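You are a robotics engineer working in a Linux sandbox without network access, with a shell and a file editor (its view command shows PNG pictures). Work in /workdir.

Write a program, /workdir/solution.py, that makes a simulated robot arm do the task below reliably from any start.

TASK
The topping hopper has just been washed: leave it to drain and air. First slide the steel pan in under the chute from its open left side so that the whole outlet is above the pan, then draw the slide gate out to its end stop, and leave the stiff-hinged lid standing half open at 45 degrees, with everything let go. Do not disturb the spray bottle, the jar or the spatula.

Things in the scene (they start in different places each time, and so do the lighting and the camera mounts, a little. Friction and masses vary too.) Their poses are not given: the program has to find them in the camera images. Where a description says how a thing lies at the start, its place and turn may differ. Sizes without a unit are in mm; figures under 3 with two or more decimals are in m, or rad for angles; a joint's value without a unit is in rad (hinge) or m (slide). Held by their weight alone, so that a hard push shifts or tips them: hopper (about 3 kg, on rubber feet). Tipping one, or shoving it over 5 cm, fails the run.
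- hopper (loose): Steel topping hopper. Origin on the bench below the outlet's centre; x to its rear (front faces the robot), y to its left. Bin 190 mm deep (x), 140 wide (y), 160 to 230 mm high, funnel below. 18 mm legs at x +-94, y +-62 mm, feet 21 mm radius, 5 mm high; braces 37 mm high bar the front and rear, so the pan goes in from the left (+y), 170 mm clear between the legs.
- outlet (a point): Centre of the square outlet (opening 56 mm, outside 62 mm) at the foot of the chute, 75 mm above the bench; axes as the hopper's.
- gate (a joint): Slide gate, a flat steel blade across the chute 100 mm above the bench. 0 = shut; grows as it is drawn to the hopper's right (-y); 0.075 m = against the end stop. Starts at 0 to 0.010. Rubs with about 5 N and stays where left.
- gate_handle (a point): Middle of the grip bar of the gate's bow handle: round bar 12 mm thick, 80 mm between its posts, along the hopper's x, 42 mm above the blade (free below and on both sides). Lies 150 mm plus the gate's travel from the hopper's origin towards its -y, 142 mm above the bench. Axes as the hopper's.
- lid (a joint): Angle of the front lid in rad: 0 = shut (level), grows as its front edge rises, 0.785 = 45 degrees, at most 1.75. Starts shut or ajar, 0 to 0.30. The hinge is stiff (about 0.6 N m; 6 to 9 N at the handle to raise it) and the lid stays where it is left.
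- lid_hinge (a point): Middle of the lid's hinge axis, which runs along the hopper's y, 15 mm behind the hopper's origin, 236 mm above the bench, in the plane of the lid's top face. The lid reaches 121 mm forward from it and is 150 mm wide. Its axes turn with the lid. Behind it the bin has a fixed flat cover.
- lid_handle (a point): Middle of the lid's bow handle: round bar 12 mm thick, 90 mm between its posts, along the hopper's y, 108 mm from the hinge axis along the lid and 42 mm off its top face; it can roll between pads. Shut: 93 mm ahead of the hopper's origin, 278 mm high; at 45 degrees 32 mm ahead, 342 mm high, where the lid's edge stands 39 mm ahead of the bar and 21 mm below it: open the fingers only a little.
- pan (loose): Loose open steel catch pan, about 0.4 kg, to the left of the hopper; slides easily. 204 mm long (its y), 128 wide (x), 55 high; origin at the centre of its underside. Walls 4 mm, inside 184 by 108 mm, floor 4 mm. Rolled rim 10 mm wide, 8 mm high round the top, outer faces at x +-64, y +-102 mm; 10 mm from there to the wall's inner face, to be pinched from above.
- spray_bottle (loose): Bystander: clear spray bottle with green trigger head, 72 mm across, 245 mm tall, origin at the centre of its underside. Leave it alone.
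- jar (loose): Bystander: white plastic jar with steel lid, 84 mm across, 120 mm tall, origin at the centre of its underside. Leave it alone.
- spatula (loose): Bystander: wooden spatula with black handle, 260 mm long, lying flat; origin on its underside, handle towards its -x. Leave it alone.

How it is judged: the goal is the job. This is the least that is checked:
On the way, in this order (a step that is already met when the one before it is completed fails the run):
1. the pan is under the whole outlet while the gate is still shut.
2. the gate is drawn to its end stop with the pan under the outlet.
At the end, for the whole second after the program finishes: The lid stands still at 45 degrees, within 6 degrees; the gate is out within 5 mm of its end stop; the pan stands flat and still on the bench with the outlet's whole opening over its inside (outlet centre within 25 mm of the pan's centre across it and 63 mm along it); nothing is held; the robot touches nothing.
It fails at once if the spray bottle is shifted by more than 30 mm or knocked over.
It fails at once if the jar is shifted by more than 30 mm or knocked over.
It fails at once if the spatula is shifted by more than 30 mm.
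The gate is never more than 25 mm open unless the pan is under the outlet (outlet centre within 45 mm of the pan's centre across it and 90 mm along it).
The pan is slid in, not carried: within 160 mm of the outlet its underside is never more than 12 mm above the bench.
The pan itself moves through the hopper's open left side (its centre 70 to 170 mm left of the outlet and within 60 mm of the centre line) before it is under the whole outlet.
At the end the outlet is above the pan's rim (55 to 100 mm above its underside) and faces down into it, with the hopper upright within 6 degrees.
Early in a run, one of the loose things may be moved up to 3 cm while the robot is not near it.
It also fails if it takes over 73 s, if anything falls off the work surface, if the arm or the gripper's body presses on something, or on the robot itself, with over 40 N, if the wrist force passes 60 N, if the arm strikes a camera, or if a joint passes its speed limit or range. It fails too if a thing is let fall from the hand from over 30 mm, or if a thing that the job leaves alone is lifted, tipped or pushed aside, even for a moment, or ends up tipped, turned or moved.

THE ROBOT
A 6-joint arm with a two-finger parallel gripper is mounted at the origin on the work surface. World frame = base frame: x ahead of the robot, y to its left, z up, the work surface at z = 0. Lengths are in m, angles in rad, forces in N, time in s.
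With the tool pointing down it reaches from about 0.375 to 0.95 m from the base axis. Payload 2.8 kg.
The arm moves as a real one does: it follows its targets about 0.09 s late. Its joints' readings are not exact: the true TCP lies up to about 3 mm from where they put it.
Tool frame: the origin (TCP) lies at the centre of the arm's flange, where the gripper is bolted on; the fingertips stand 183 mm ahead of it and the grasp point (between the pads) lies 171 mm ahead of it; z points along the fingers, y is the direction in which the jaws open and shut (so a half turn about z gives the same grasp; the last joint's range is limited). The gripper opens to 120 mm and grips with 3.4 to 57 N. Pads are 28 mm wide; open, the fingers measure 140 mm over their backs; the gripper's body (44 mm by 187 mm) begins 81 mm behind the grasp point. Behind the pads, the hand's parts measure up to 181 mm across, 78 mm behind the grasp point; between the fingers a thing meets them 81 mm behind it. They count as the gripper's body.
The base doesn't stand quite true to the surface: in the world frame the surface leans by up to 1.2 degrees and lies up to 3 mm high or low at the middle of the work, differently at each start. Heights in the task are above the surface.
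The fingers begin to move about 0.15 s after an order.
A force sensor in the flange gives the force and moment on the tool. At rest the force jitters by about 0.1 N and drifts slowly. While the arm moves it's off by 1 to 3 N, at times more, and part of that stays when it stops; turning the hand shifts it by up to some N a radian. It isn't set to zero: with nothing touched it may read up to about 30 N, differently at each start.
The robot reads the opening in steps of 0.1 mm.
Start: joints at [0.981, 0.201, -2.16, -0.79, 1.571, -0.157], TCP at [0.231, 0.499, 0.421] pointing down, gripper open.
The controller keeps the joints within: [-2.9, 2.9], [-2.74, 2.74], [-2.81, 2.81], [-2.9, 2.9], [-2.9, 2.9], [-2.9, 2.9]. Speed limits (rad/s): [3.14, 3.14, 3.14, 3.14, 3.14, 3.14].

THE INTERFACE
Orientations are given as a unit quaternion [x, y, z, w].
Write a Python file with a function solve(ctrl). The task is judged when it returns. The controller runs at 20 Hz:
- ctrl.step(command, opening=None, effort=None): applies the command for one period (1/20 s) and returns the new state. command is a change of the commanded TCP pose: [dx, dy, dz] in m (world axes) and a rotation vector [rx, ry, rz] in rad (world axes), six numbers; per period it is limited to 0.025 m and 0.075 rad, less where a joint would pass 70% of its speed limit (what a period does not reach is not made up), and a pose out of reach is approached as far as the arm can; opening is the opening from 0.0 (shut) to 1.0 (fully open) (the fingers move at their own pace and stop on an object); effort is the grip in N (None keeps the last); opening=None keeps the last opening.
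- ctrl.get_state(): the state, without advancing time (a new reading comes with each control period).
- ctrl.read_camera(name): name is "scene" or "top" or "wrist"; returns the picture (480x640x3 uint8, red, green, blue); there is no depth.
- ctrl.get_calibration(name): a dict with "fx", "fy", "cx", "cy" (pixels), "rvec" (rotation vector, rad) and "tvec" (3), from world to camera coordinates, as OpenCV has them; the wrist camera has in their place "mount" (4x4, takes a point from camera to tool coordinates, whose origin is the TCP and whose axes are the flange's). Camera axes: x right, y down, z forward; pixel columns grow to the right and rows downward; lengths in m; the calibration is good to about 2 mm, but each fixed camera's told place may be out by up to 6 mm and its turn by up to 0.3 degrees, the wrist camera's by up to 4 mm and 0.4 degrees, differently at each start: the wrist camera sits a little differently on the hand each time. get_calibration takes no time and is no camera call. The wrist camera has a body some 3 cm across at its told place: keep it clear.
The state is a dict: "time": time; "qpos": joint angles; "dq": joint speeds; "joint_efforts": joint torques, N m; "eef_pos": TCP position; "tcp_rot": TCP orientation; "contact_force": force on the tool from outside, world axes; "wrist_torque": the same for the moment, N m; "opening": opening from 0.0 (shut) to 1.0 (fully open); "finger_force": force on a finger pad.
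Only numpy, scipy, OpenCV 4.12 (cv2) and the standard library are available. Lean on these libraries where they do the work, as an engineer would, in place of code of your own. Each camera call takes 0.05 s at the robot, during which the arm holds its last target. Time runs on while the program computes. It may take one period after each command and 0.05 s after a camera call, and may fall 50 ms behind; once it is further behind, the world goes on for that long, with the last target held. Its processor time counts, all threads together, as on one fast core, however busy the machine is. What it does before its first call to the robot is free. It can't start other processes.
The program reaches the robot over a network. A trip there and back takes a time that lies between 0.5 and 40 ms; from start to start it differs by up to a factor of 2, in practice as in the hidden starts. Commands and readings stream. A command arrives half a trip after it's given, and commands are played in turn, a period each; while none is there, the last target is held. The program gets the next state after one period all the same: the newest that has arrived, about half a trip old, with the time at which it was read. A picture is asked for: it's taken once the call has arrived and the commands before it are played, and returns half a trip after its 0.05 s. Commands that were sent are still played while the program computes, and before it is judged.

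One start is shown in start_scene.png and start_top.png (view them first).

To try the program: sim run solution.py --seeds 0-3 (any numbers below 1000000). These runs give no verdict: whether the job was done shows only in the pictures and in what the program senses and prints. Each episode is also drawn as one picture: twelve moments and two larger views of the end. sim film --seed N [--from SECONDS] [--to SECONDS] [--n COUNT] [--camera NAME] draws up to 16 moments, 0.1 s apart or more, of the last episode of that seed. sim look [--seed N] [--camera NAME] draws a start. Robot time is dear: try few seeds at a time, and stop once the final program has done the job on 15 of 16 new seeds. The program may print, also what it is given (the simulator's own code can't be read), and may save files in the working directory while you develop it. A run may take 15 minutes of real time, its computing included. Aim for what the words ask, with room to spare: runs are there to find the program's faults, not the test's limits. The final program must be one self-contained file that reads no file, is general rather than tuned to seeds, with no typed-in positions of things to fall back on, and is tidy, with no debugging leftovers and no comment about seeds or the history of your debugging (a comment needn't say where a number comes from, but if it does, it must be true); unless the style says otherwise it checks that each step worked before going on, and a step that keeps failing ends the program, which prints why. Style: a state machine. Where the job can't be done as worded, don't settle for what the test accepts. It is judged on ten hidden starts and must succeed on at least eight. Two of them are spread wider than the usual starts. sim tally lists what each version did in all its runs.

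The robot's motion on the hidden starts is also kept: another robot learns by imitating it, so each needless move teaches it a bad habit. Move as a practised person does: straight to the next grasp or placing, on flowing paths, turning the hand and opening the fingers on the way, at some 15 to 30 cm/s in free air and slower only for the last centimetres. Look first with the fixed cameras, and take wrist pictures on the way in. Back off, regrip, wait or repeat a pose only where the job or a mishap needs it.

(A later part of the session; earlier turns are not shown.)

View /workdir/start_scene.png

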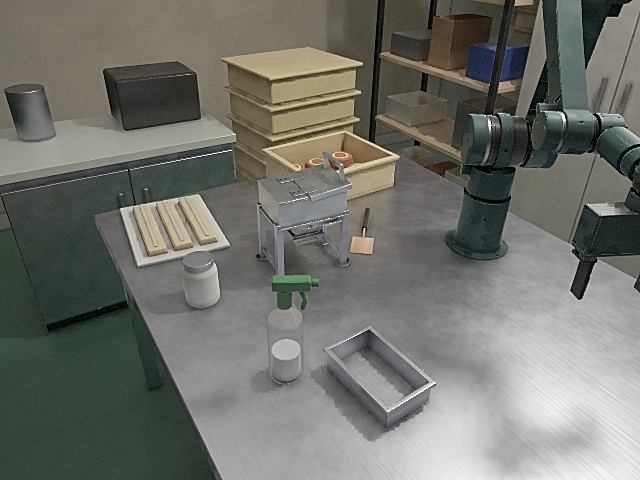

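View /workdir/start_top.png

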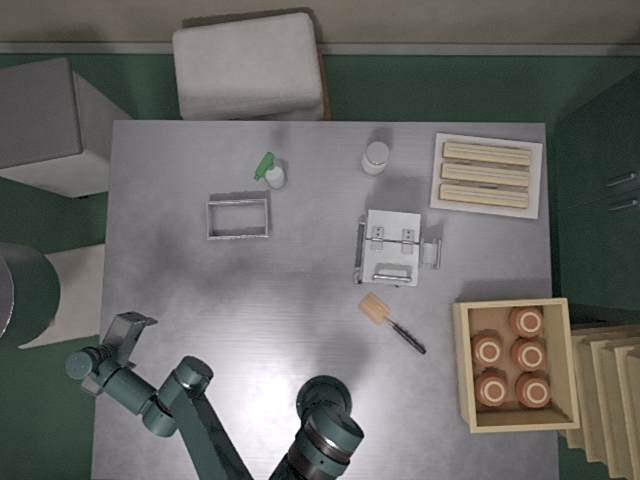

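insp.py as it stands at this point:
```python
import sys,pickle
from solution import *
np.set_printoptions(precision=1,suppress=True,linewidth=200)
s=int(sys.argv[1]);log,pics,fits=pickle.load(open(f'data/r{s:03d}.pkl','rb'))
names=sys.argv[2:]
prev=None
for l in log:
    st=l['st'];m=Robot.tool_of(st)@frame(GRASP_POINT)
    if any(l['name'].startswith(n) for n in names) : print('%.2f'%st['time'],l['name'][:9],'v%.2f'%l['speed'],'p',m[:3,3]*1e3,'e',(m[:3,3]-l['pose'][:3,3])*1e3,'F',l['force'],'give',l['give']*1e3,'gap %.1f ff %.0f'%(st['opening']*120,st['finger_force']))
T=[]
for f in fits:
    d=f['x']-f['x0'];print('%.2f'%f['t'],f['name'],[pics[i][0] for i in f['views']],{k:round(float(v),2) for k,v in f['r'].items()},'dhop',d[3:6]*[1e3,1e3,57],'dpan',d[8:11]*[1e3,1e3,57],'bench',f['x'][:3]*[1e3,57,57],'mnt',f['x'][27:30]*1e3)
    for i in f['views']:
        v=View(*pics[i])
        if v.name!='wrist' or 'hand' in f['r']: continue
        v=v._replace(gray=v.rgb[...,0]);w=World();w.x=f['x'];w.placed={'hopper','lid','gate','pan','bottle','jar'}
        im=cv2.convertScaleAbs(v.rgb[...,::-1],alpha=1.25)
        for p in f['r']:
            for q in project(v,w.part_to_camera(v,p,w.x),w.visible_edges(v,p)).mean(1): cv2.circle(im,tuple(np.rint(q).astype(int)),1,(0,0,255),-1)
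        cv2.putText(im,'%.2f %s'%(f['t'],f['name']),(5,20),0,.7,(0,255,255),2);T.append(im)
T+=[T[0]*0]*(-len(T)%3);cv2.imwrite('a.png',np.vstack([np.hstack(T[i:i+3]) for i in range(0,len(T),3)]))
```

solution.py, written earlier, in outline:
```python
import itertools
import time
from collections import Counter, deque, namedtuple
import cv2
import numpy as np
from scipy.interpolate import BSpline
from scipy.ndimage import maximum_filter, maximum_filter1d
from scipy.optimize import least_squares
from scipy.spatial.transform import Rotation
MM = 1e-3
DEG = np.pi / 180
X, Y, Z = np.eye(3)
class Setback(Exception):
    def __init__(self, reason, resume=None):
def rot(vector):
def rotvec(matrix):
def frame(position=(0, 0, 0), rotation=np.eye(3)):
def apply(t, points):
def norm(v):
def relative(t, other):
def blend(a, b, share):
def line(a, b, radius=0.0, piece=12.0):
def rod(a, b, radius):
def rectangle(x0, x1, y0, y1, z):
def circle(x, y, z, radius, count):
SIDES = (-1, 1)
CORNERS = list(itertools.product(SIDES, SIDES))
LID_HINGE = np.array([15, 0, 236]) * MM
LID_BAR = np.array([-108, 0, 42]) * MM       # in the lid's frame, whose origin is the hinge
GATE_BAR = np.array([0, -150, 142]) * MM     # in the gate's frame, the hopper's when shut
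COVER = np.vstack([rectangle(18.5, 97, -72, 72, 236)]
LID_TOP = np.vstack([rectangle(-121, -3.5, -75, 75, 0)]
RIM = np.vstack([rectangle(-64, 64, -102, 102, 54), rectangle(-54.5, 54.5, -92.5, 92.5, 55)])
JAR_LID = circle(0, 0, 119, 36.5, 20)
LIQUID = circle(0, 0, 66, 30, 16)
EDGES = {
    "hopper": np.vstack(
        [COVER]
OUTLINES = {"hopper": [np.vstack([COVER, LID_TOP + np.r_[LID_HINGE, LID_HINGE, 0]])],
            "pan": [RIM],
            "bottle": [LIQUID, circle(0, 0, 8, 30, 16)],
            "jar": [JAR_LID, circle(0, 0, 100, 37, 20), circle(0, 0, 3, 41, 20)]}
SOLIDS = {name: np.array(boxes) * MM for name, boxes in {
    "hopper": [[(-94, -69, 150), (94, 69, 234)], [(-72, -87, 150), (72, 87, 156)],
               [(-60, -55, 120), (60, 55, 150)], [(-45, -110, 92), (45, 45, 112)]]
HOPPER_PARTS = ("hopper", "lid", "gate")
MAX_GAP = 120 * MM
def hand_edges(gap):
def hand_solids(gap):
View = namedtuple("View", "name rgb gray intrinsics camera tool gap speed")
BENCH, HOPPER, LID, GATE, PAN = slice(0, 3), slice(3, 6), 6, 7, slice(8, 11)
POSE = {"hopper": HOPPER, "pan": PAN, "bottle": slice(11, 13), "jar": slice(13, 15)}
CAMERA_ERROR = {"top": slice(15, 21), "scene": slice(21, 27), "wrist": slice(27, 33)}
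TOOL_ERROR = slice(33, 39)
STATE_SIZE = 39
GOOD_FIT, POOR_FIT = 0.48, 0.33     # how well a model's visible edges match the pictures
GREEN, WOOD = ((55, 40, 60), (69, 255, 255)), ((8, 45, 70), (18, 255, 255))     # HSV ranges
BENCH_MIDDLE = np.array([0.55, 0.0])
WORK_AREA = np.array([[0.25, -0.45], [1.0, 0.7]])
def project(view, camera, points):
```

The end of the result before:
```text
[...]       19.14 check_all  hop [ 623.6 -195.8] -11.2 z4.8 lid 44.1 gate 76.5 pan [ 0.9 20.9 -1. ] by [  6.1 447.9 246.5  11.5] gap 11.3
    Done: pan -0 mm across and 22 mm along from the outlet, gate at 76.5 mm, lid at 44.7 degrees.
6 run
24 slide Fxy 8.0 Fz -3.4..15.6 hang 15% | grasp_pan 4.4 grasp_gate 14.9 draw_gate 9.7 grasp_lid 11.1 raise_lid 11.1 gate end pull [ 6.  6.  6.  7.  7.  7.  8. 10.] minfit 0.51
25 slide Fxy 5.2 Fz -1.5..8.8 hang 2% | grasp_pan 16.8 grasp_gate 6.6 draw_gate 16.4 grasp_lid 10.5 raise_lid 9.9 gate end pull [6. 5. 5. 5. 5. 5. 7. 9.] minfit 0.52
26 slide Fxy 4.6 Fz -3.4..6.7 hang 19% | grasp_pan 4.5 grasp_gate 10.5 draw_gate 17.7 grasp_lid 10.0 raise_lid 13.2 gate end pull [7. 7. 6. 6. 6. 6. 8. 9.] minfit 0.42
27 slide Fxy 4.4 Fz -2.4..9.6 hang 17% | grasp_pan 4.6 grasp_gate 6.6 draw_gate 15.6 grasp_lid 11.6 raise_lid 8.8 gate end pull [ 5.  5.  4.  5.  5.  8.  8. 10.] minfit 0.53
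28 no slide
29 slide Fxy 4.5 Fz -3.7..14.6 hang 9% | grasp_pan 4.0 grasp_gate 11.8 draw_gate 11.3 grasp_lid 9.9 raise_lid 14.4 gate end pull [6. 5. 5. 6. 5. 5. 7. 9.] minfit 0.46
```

```bash
cd /workdir; python3 insp.py 25 grasp_pan | cut -c1-150 | grep -v "\[.[tw]" | tail -14; python3 insp.py 24 slide | cut -c1-150| awk 'NR%3==0'| head -28; python3 insp.py 27 | cut -c1-170; python3 -c "
import pickle
from solution import *
log,pics,fits=pickle.load(open('data/r028.pkl','rb'));w=World();w.x=fits[-1]['x'];print(w.x[3:6],w.bystanders(),w.pose_by_hopper(w.x[PAN]))
im=[cv2.resize(pics[0][1][100:340,170:490,::-1],None,fx=2,fy=2),pics[1][1][...,::-1]];cv2.imwrite('b.png',np.hstack(im))"
```

View /workdir/a.png

View /workdir/b.png

```text
3.02 grasp_pan v0.05 p [428.2 209.9  59.1] e [1.6 4.  4.3] F [-0.4 -0.8 -0.1] give [0. 0. 0.] gap 38.0 ff 0
3.07 grasp_pan v0.05 p [427.9 207.8  56.1] e [1.1 3.4 3.6] F [ 0.3  0.1 -0.6] give [0. 0. 0.] gap 38.0 ff 0
3.12 grasp_pan v0.05 p [427.9 206.   53.5] e [0.8 2.9 3.2] F [ 0.6 -0.  -0.5] give [0. 0. 0.] gap 38.0 ff 0
3.17 grasp_pan v0.05 p [427.9 204.4  51.2] e [0.5 2.6 2.9] F [-0.3  0.1  0.5] give [0. 0. 0.] gap 38.0 ff 0
3.22 grasp_pan v0.04 p [427.9 202.9  48.9] e [0.4 2.4 2.7] F [-1.   0.5  0.8] give [0. 0. 0.] gap 38.0 ff 0
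3.27 grasp_pan v0.00 p [427.9 201.4  46.6] e [0.1 1.8 2.1] F [-0.  -0.3 -0.7] give [0. 0. 0.] gap 38.0 ff 0
3.32 grasp_pan v0.00 p [427.5 200.1  44.8] e [-0.3  0.6  0.3] F [-1.3 -0.3 -0.4] give [0. 0. 0.] gap 38.0 ff 0
3.37 grasp_pan v0.00 p [427.2 199.7  44.2] e [-0.5  0.2 -0.3] F [ 0.1 -0.5 -1.1] give [0. 0. 0.] gap 38.0 ff 0
3.42 grasp_pan v0.00 p [427.6 199.9  44.5] e [-0.2  0.4  0.1] F [ 0.1  0.6 -0.1] give [0. 0. 0.] gap 38.0 ff 0
3.47 grasp_pan v0.00 p [427.8 199.9  44.7] e [0.1 0.5 0.2] F [0.3 0.7 0.3] give [0. 0. 0.] gap 33.3 ff 0
3.52 grasp_pan v0.00 p [427.6 199.8  44.5] e [-0.2  0.4  0.1] F [0.5 0.2 0.2] give [0. 0. 0.] gap 22.4 ff 0
3.57 grasp_pan v0.00 p [427.5 200.   44.5] e [-0.3  0.5  0. ] F [ 0.1  0.3 -0.5] give [0. 0. 0.] gap 10.0 ff 10
3.62 grasp_pan v0.00 p [427.7 200.   44.5] e [-0.   0.5  0.1] F [  9.    6.3 -12.8] give [0. 0. 0.] gap 9.8 ff 25
19.65 check_all ['scene', 'wrist'] {'hopper': 0.52, 'lid': 0.6, 'gate': 0.49} dhop [-0.2 -0.6 -0.2] dpan [0.2 0.1 0. ] bench [ 1.2 -0.7 -0.5] mnt [ 2.
4.57 slide_pan v0.10 p [535.1 250.5  53.1] e [0.4 2.5 0.4] F [ 0.6  0.2 -1.7] give [ 0.3 -0.2 -0.4] gap 10.7 ff 25
4.72 slide_pan v0.18 p [531.5 243.8  54. ] e [2.9 6.1 2.3] F [-0.3  1.7 -2.4] give [ 0.7 -0.5 -1.3] gap 10.7 ff 25
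4.87 slide_pan v0.18 p [523.4 229.9  52.6] e [2.4 6.4 1.8] F [ 0.   0.1 -3. ] give [ 0.7 -0.5 -2.1] gap 10.7 ff 25
5.02 slide_pan v0.18 p [517.4 214.9  52.5] e [2.9 7.6 2.5] F [ 1.2  1.1 -0.5] give [ 0.5 -0.4 -2.5] gap 10.7 ff 25
5.17 slide_pan v0.18 p [512.4 196.   52.3] e [2.6 8.2 2.6] F [-0.2  1.3 -1.6] give [-0.3 -0.2 -2.9] gap 10.7 ff 25
5.32 slide_pan v0.16 p [510.5 173.2  52. ] e [1.8 9.1 3.2] F [-0.3  1.3  0.4] give [-1.2 -0.1 -3.4] gap 10.7 ff 25
5.47 slide_pan v0.15 p [512.7 149.1  51.7] e [0.9 8.2 3. ] F [-0.5  0.8  2.2] give [-2.  -0.1 -3.4] gap 10.7 ff 25
5.62 slide_pan v0.14 p [517.7 126.9  51.4] e [0.1 7.3 2.8] F [-1.1  0.2  1.4] give [-2.4 -0.2 -3.4] gap 10.7 ff 25
5.83 slide_pan v0.14 p [524.5  98.8  51. ] e [-0.8 -0.8  2.5] F [-0.  -0.6  2.8] give [-2.2 -0.2 -3.4] gap 10.7 ff 25
5.97 slide_pan v0.11 p [531.2  88.2  50.9] e [-3.3  5.3  2.4] F [-1.8  3.2  6.6] give [-0.4  0.6 -3.2] gap 10.7 ff 25
6.12 slide_pan v0.11 p [539.9  73.8  50.8] e [-2.6  5.4  2.3] F [-0.3  0.4  2.1] give [ 0.1  0.8 -3.2] gap 10.7 ff 25
6.28 slide_pan v0.09 p [547.4  58.5  50.6] e [-1.8  4.   2.1] F [-0.9 -0.5  3.6] give [-0.2  0.7 -3.3] gap 10.7 ff 25
6.42 slide_pan v0.07 p [552.9  46.3  50.4] e [-1.4  2.7  1.7] F [-1.2  0.5 10.1] give [-0.4  0.6 -2.6] gap 10.7 ff 25
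6.58 slide_pan v0.08 p [557.6  36.7  50.3] e [-1.9  3.1  0.3] F [-0.8  2.2 15. ] give [-0.3  0.7 -1.2] gap 10.7 ff 25
6.72 slide_pan v0.08 p [562.8  27.1  50.2] e [-2.5  4.2 -1.1] F [-0.2  2.7 11.6] give [-0.1  0.7  0.1] gap 10.7 ff 25
6.88 slide_pan v0.08 p [568.1  16.6  50.1] e [-2.9  4.6 -2.4] F [0.5 1.5 6.7] give [-0.1  0.8  1. ] gap 10.7 ff 25
7.03 slide_pan v0.08 p [573.5   5.9  50. ] e [-3.   4.9 -2.8] F [1.  1.7 6.5] give [0.1 0.8 1.2] gap 10.7 ff 25
7.17 slide_pan v0.08 p [578.8  -5.2  49.9] e [-2.9  5.1 -3.1] F [2.8 1.9 5.5] give [0.2 0.9 1.3] gap 10.7 ff 25
7.33 slide_pan v0.08 p [583.6 -16.7  49.8] e [-2.7  5.2 -3.2] F [3.9 2.2 2.1] give [0.2 0.9 1.3] gap 10.7 ff 25
7.47 slide_pan v0.08 p [587.4 -28.   49.6] e [-2.3  4.9 -3.1] F [ 4.6  2.2 -0.3] give [0.2 0.9 1.2] gap 10.7 ff 25
7.62 slide_pan v0.08 p [590.3 -38.5  49.5] e [-1.9  4.6 -3. ] F [5.2 0.5 0.9] give [0.2 0.9 1. ] gap 10.7 ff 25
7.78 slide_pan v0.07 p [592.3 -48.   49.3] e [-1.7  4.  -3. ] F [ 5.4  1.4 -0.5] give [0.2 0.9 0.7] gap 10.7 ff 25
7.92 slide_pan v0.06 p [593.6 -56.2  49.2] e [-1.6  3.3 -2.8] F [6.4 1.1 0.2] give [0.2 0.9 0.5] gap 10.7 ff 25
8.07 slide_pan v0.04 p [594.3 -62.8  49.1] e [-1.6  2.6 -2.8] F [5.2 1.6 1.8] give [0.2 0.9 0.5] gap 10.7 ff 25
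8.22 slide_pan v0.00 p [595.  -65.2  49. ] e [-1.7  4.7 -2.8] F [1.  7.9 2.5] give [0.6 1.  0.5] gap 10.7 ff 27
0.17 survey ['top', 'scene'] {'bottle': 0.56} dhop [0.3 0.8 0. ] dpan [ 0.2  0.8 -0. ] bench [0.6 0.3 0.2] mnt [0. 0. 0.]
2.06 grasp_pan ['wrist'] {'pan': 0.46} dhop [ 0.3 -0.1  0. ] dpan [ 0.3 -7.8  0.2] bench [0.2 0.4 0.4] mnt [2.6 1.7 4.2]
2.52 grasp_pan ['wrist'] {'pan': 0.49} dhop [0.1 0.3 0. ] dpan [-1.4 -1.3 -0.2] bench [0.5 0.4 0.4] mnt [2.6 1.7 4.2]
0.17 survey ['top', 'scene'] {'hopper': 0.57, 'lid': 0.65, 'gate': 0.57} dhop [-0.3  1.4 -0.3] dpan [0. 0. 0.] bench [-0.3  0.4  0.7] mnt [0. 0. 0.]
0.17 survey ['top', 'scene'] {'pan': 0.56} dhop [-0.6 -0.7  0.1] dpan [2.3 0.1 0.1] bench [-1.5  0.6  0.4] mnt [0. 0. 0.]
0.17 survey ['top', 'scene'] {'bottle': 0.53} dhop [-0.5 -0.6 -0. ] dpan [-0.4 -0.6  0. ] bench [-1.4  0.5  0.3] mnt [0. 0. 0.]
0.17 survey ['top', 'scene'] {'jar': 0.59} dhop [-0.1 -0.2 -0. ] dpan [-0.1 -0.3 -0. ] bench [-1.3  0.5  0.3] mnt [0. 0. 0.]
0.17 survey ['wrist'] {'hand': 0.87} dhop [0. 0. 0.] dpan [0. 0. 0.] bench [-1.3  0.5  0.3] mnt [-1.9  0.7 -1.8]
1.99 grasp_pan ['wrist'] {'pan': 0.53} dhop [0.8 1.  0. ] dpan [ 0.2 -0.6 -0.3] bench [-0.7  0.7  0.5] mnt [-1.9  0.5 -1.8]
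2.09 grasp_pan ['wrist'] {'pan': 0.53} dhop [0.8 1.  0. ] dpan [-0.1  3.2 -0.3] bench [-0.7  0.7  0.5] mnt [-1.8  0.5 -1.8]
2.14 grasp_pan ['wrist'] {'pan': 0.32} dhop [ 0.  0. -0.] dpan [-1.6 -2.8  1.6] bench [-2.4  0.5  0.4] mnt [-2.   0.6 -1.8]
2.50 grasp_pan ['wrist'] {'pan': 0.55} dhop [0.1 0.5 0. ] dpan [-1.1  0.7 -0. ] bench [0.5 0.7 0.6] mnt [-1.9  0.5 -1.8]
2.55 grasp_pan ['wrist'] {'pan': 0.36} dhop [-0.1  0.4 -0. ] dpan [ 3.4  1.  -2.9] bench [0.6 0.6 0.6] mnt [-1.9  0.5 -1.8]
3.88 grasp_pan ['top', 'scene'] {'hopper': 0.48, 'lid': 0.5, 'gate': 0.4} dhop [ 10.7 -22.1  -0.6] dpan [0. 0. 0.] bench [0.3 0.6 0.7] mnt [-1.8  0.5 -1.8]
3.88 grasp_pan ['top', 'scene'] {'hopper': 0.42, 'lid': 0.51, 'gate': 0.5} dhop [ 10.5 -20.    0.8] dpan [0. 0. 0.] bench [0.5 0.6 0.6] mnt [-1.8  0.5 -1.8]
3.88 grasp_pan ['top', 'scene'] {'bottle': 0.53} dhop [-0.   0.1 -0. ] dpan [0. 0. 0.] bench [0.3 0.6 0.7] mnt [-1.8  0.5 -1.8]
3.88 grasp_pan ['top', 'scene'] {'bottle': 0.21} dhop [0.6 0.8 0. ] dpan [0. 0. 0.] bench [0.2 0.6 0.7] mnt [-1.8  0.5 -1.8]
3.88 grasp_pan ['top', 'scene'] {'jar': 0.61} dhop [-0.   0.1 -0. ] dpan [0. 0. 0.] bench [0.4 0.6 0.6] mnt [-1.8  0.5 -1.8]
3.88 grasp_pan ['top', 'scene'] {'jar': 0.6} dhop [-3.3  0.6 -0. ] dpan [ 0.  0. -0.] bench [0.5 0.6 0.6] mnt [-1.8  0.5 -1.8]
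3.88 grasp_pan ['top', 'scene', 'wrist'] {'pan': 0.53} dhop [-1.9 -0.3  0. ] dpan [ 0.6  0.2 -0. ] bench [3.4 0.6 0.7] mnt [-1.7  0.5 -1.8]
8.66 grasp_gate ['wrist'] {'pan': 0.53, 'hopper': 0.46} dhop [2.7 4.4 0.3] dpan [-2.5 -4.2 -0. ] bench [3.8 0.7 0.6] mnt [-1.7  0.6 -1.8]
11.27 grasp_gate ['wrist'] {'hopper': 0.53, 'lid': 0.42, 'gate': 0.52} dhop [-0.4  1.7 -0. ] dpan [-0.1  0.7 -0. ] bench [3.7 0.8 0.7] mnt [-1.6  0.5 -1.8]
11.72 grasp_gate ['wrist'] {'hopper': 0.51, 'lid': 0.53, 'gate': 0.62} dhop [-0.3  1.9  0.1] dpan [-0.1  0.4  0. ] bench [3.4 0.8 0.7] mnt [-1.7  0.6 -1.8]
14.98 grasp_lid ['wrist'] {'hopper': 0.44, 'lid': 0.0, 'gate': 0.55} dhop [0.2 0.5 0.4] dpan [-0.   0.1  0. ] bench [3.3 0.8 0.7] mnt [-1.7  0.6 -1.8]
16.30 grasp_lid ['wrist'] {'hopper': 0.5, 'lid': 0.57, 'gate': 0.59} dhop [-0.3  0.8 -0. ] dpan [-0.   0.1 -0. ] bench [3.4 0.7 0.7] mnt [-1.6  0.6 -1.8]
16.77 grasp_lid ['wrist'] {'hopper': 0.46, 'lid': 0.67, 'gate': 0.0} dhop [ 0.1  1.  -0.1] dpan [-0.  0. -0.] bench [1.9 0.7 0.7] mnt [-1.6  0.5 -1.8]
20.58 check_all ['scene', 'wrist'] {'hopper': 0.54, 'lid': 0.61, 'gate': 0.58} dhop [ 1.  -0.5 -0.1] dpan [-0.2  0.5 -0. ] bench [3.9 0.8 0.7] mnt [-1.5  0.6 -1.8]
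[ 0.67122045  0.07283679 -0.32969969] [[ 0.04967664  0.18403596  0.036       0.          0.175     ]
 [ 0.04967664  0.18403596  0.062       0.18        0.245     ]
 [ 0.15663111 -0.17146159  0.042       0.          0.12      ]] [-0.33759018  0.21741731  0.64658517]
```

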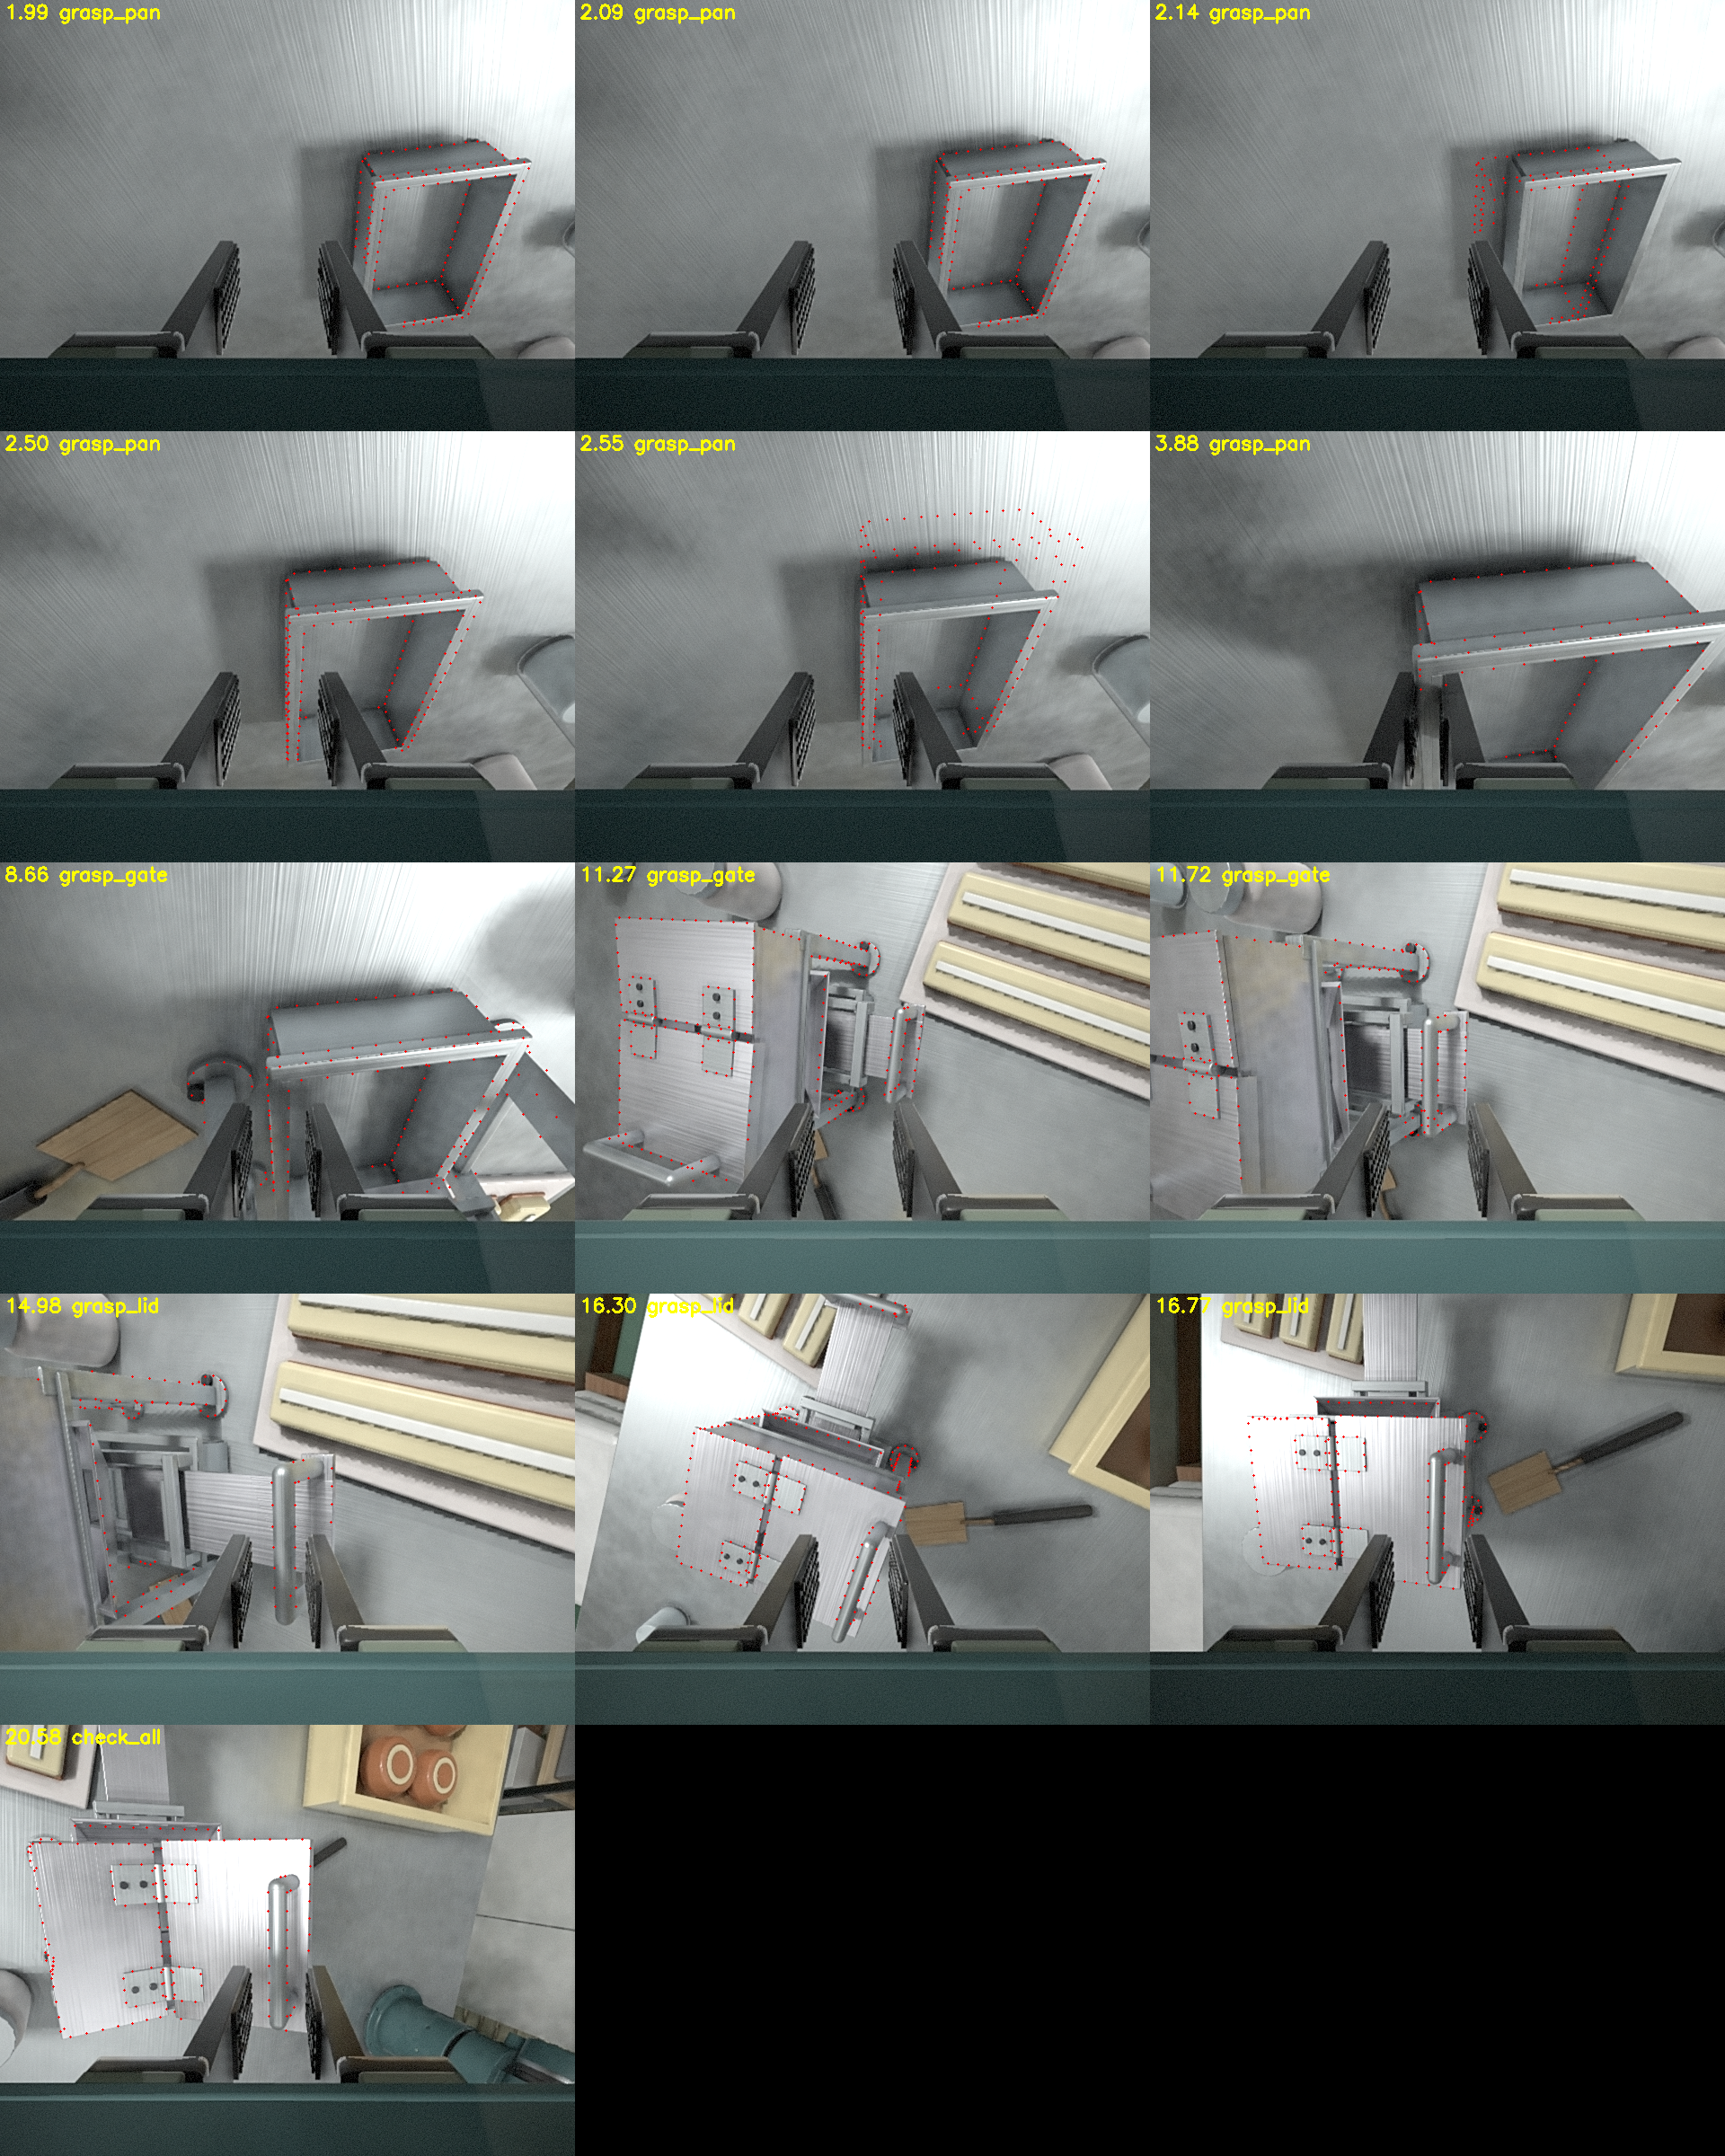

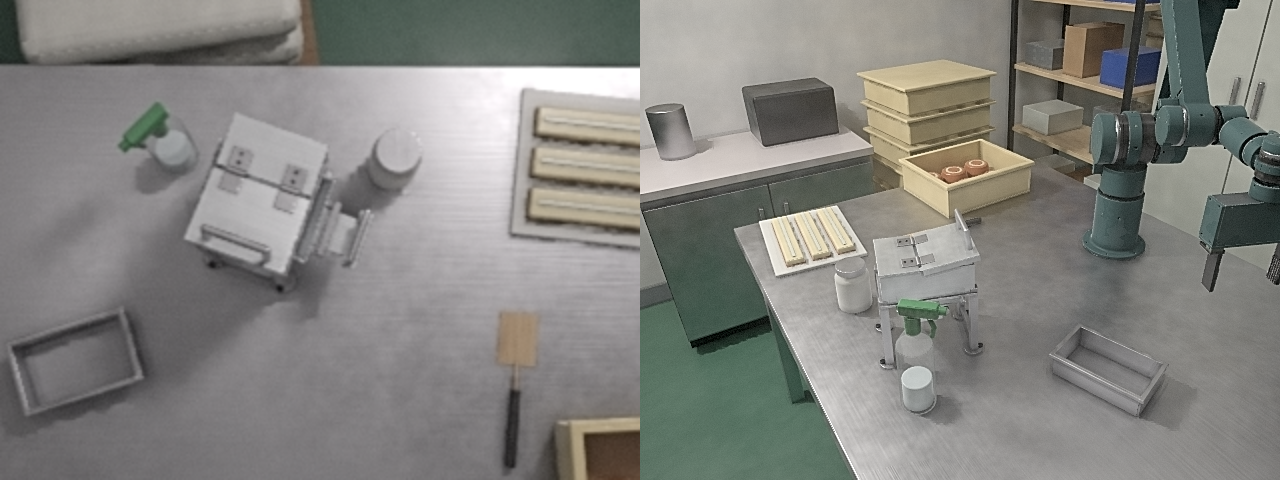

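```bash
cd /workdir; cat > rf.py <<'E'
import pickle,sys,copy
from solution import *
np.set_printoptions(precision=1,suppress=True,linewidth=200)
def mk(p):
    v=View(*p);return v._replace(gray=cv2.log(cv2.GaussianBlur(np.float32(cv2.cvtColor(v.rgb,7)),(0,0),.6 if v.name=='top' else .9)+20))
for s in (27,24,26,29,0):
    log,pics,fits=pickle.load(open(f'data/r{s:03d}.pkl','rb'));f=[f for f in fits if f['name']=='grasp_pan' and 'hopper' in f['r']][0]
    V=[mk(pics[i]) for i in f['views']];print(s,'survey %.2f'%fits[0]['r']['hopper'],'run %.2f'%f['r']['hopper'],f['x'][3:5]*1e3,'final',fits[-1]['x'][3:5]*1e3)
    for name,vs in(('both',V),('top',V[:1]),('scene',V[1:])):
        w=World();w.x=f['x'].copy();w.cov=f['c0'].copy();w.placed=set(HOPPER_PARTS)|{'bottle','jar'}
        r=finish(w.fit(vs,HOPPER_PARTS));print('   ',name,'%.2f'%r['hopper'],w.x[3:5]*1e3)
    w=World();w.x=f['x0'].copy();print('    search',[g*[1e3,1e3,57] for g in finish(w.search('hopper',V[:1],w.x[3:5]+np.array([[-.042],[.042]]),w.x[5]+np.arange(-12,13,3)*DEG,.003))[:3]])
E
OPENBLAS_NUM_THREADS=1 python3 rf.py
```

```text
27 survey 0.57 run 0.48 [ 584.1 -250.7] final [ 585.1 -241.2]
    both 0.49 [ 584.5 -249.6]
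    top 0.60 [ 573.6 -228.6]
    scene 0.58 [ 585.8 -247.1]
    search [array([ 570.4, -231.6,    8.7]), array([ 567.4, -204.6,    8.7]), array([ 576.4, -264.6,    8.7])]
24 survey 0.54 run 0.55 [ 634.4 -170.5] final [ 634.9 -175.1]
    both 0.55 [ 634.5 -170.2]
    top 0.53 [ 634.6 -170.1]
    scene 0.56 [ 634.3 -170.7]
    search [array([ 632.6, -172. ,  -14.9]), array([ 644.6, -136. ,  -17.9]), array([ 596.6, -160. ,  -17.9])]
26 survey 0.54 run 0.57 [557.9  -1.5] final [561.8  -4.5]
    both 0.57 [557.8  -1.5]
    top 0.63 [557.6  -1.6]
    scene 0.53 [558.   -1.3]
    search [array([558.4,  -0.6,  11.1]), array([600.4,   8.4,  11.1]), array([567.4, -45.6,  11.1])]
29 survey 0.54 run 0.56 [ 626.7 -198.7] final [ 624.2 -196.4]
    both 0.57 [ 626.7 -198.6]
    top 0.61 [ 626.5 -198.3]
    scene 0.55 [ 626.9 -199.5]
    search [array([ 626. , -194.9,  -11.2]), array([ 623. , -215.9,   -8.2]), array([ 590. , -188.9,  -17.2])]
0 survey 0.58 run 0.56 [ 515.4 -104.4] final [ 516.8 -102.6]
    both 0.56 [ 515.6 -104. ]
    top 0.60 [ 515.7 -104.2]
    scene 0.54 [ 515.3 -104.3]
    search [array([ 515.2, -107.9,    5.2]), array([ 521.2, -152.9,    5.2]), array([ 548.2, -104.9,    5.2])]
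```

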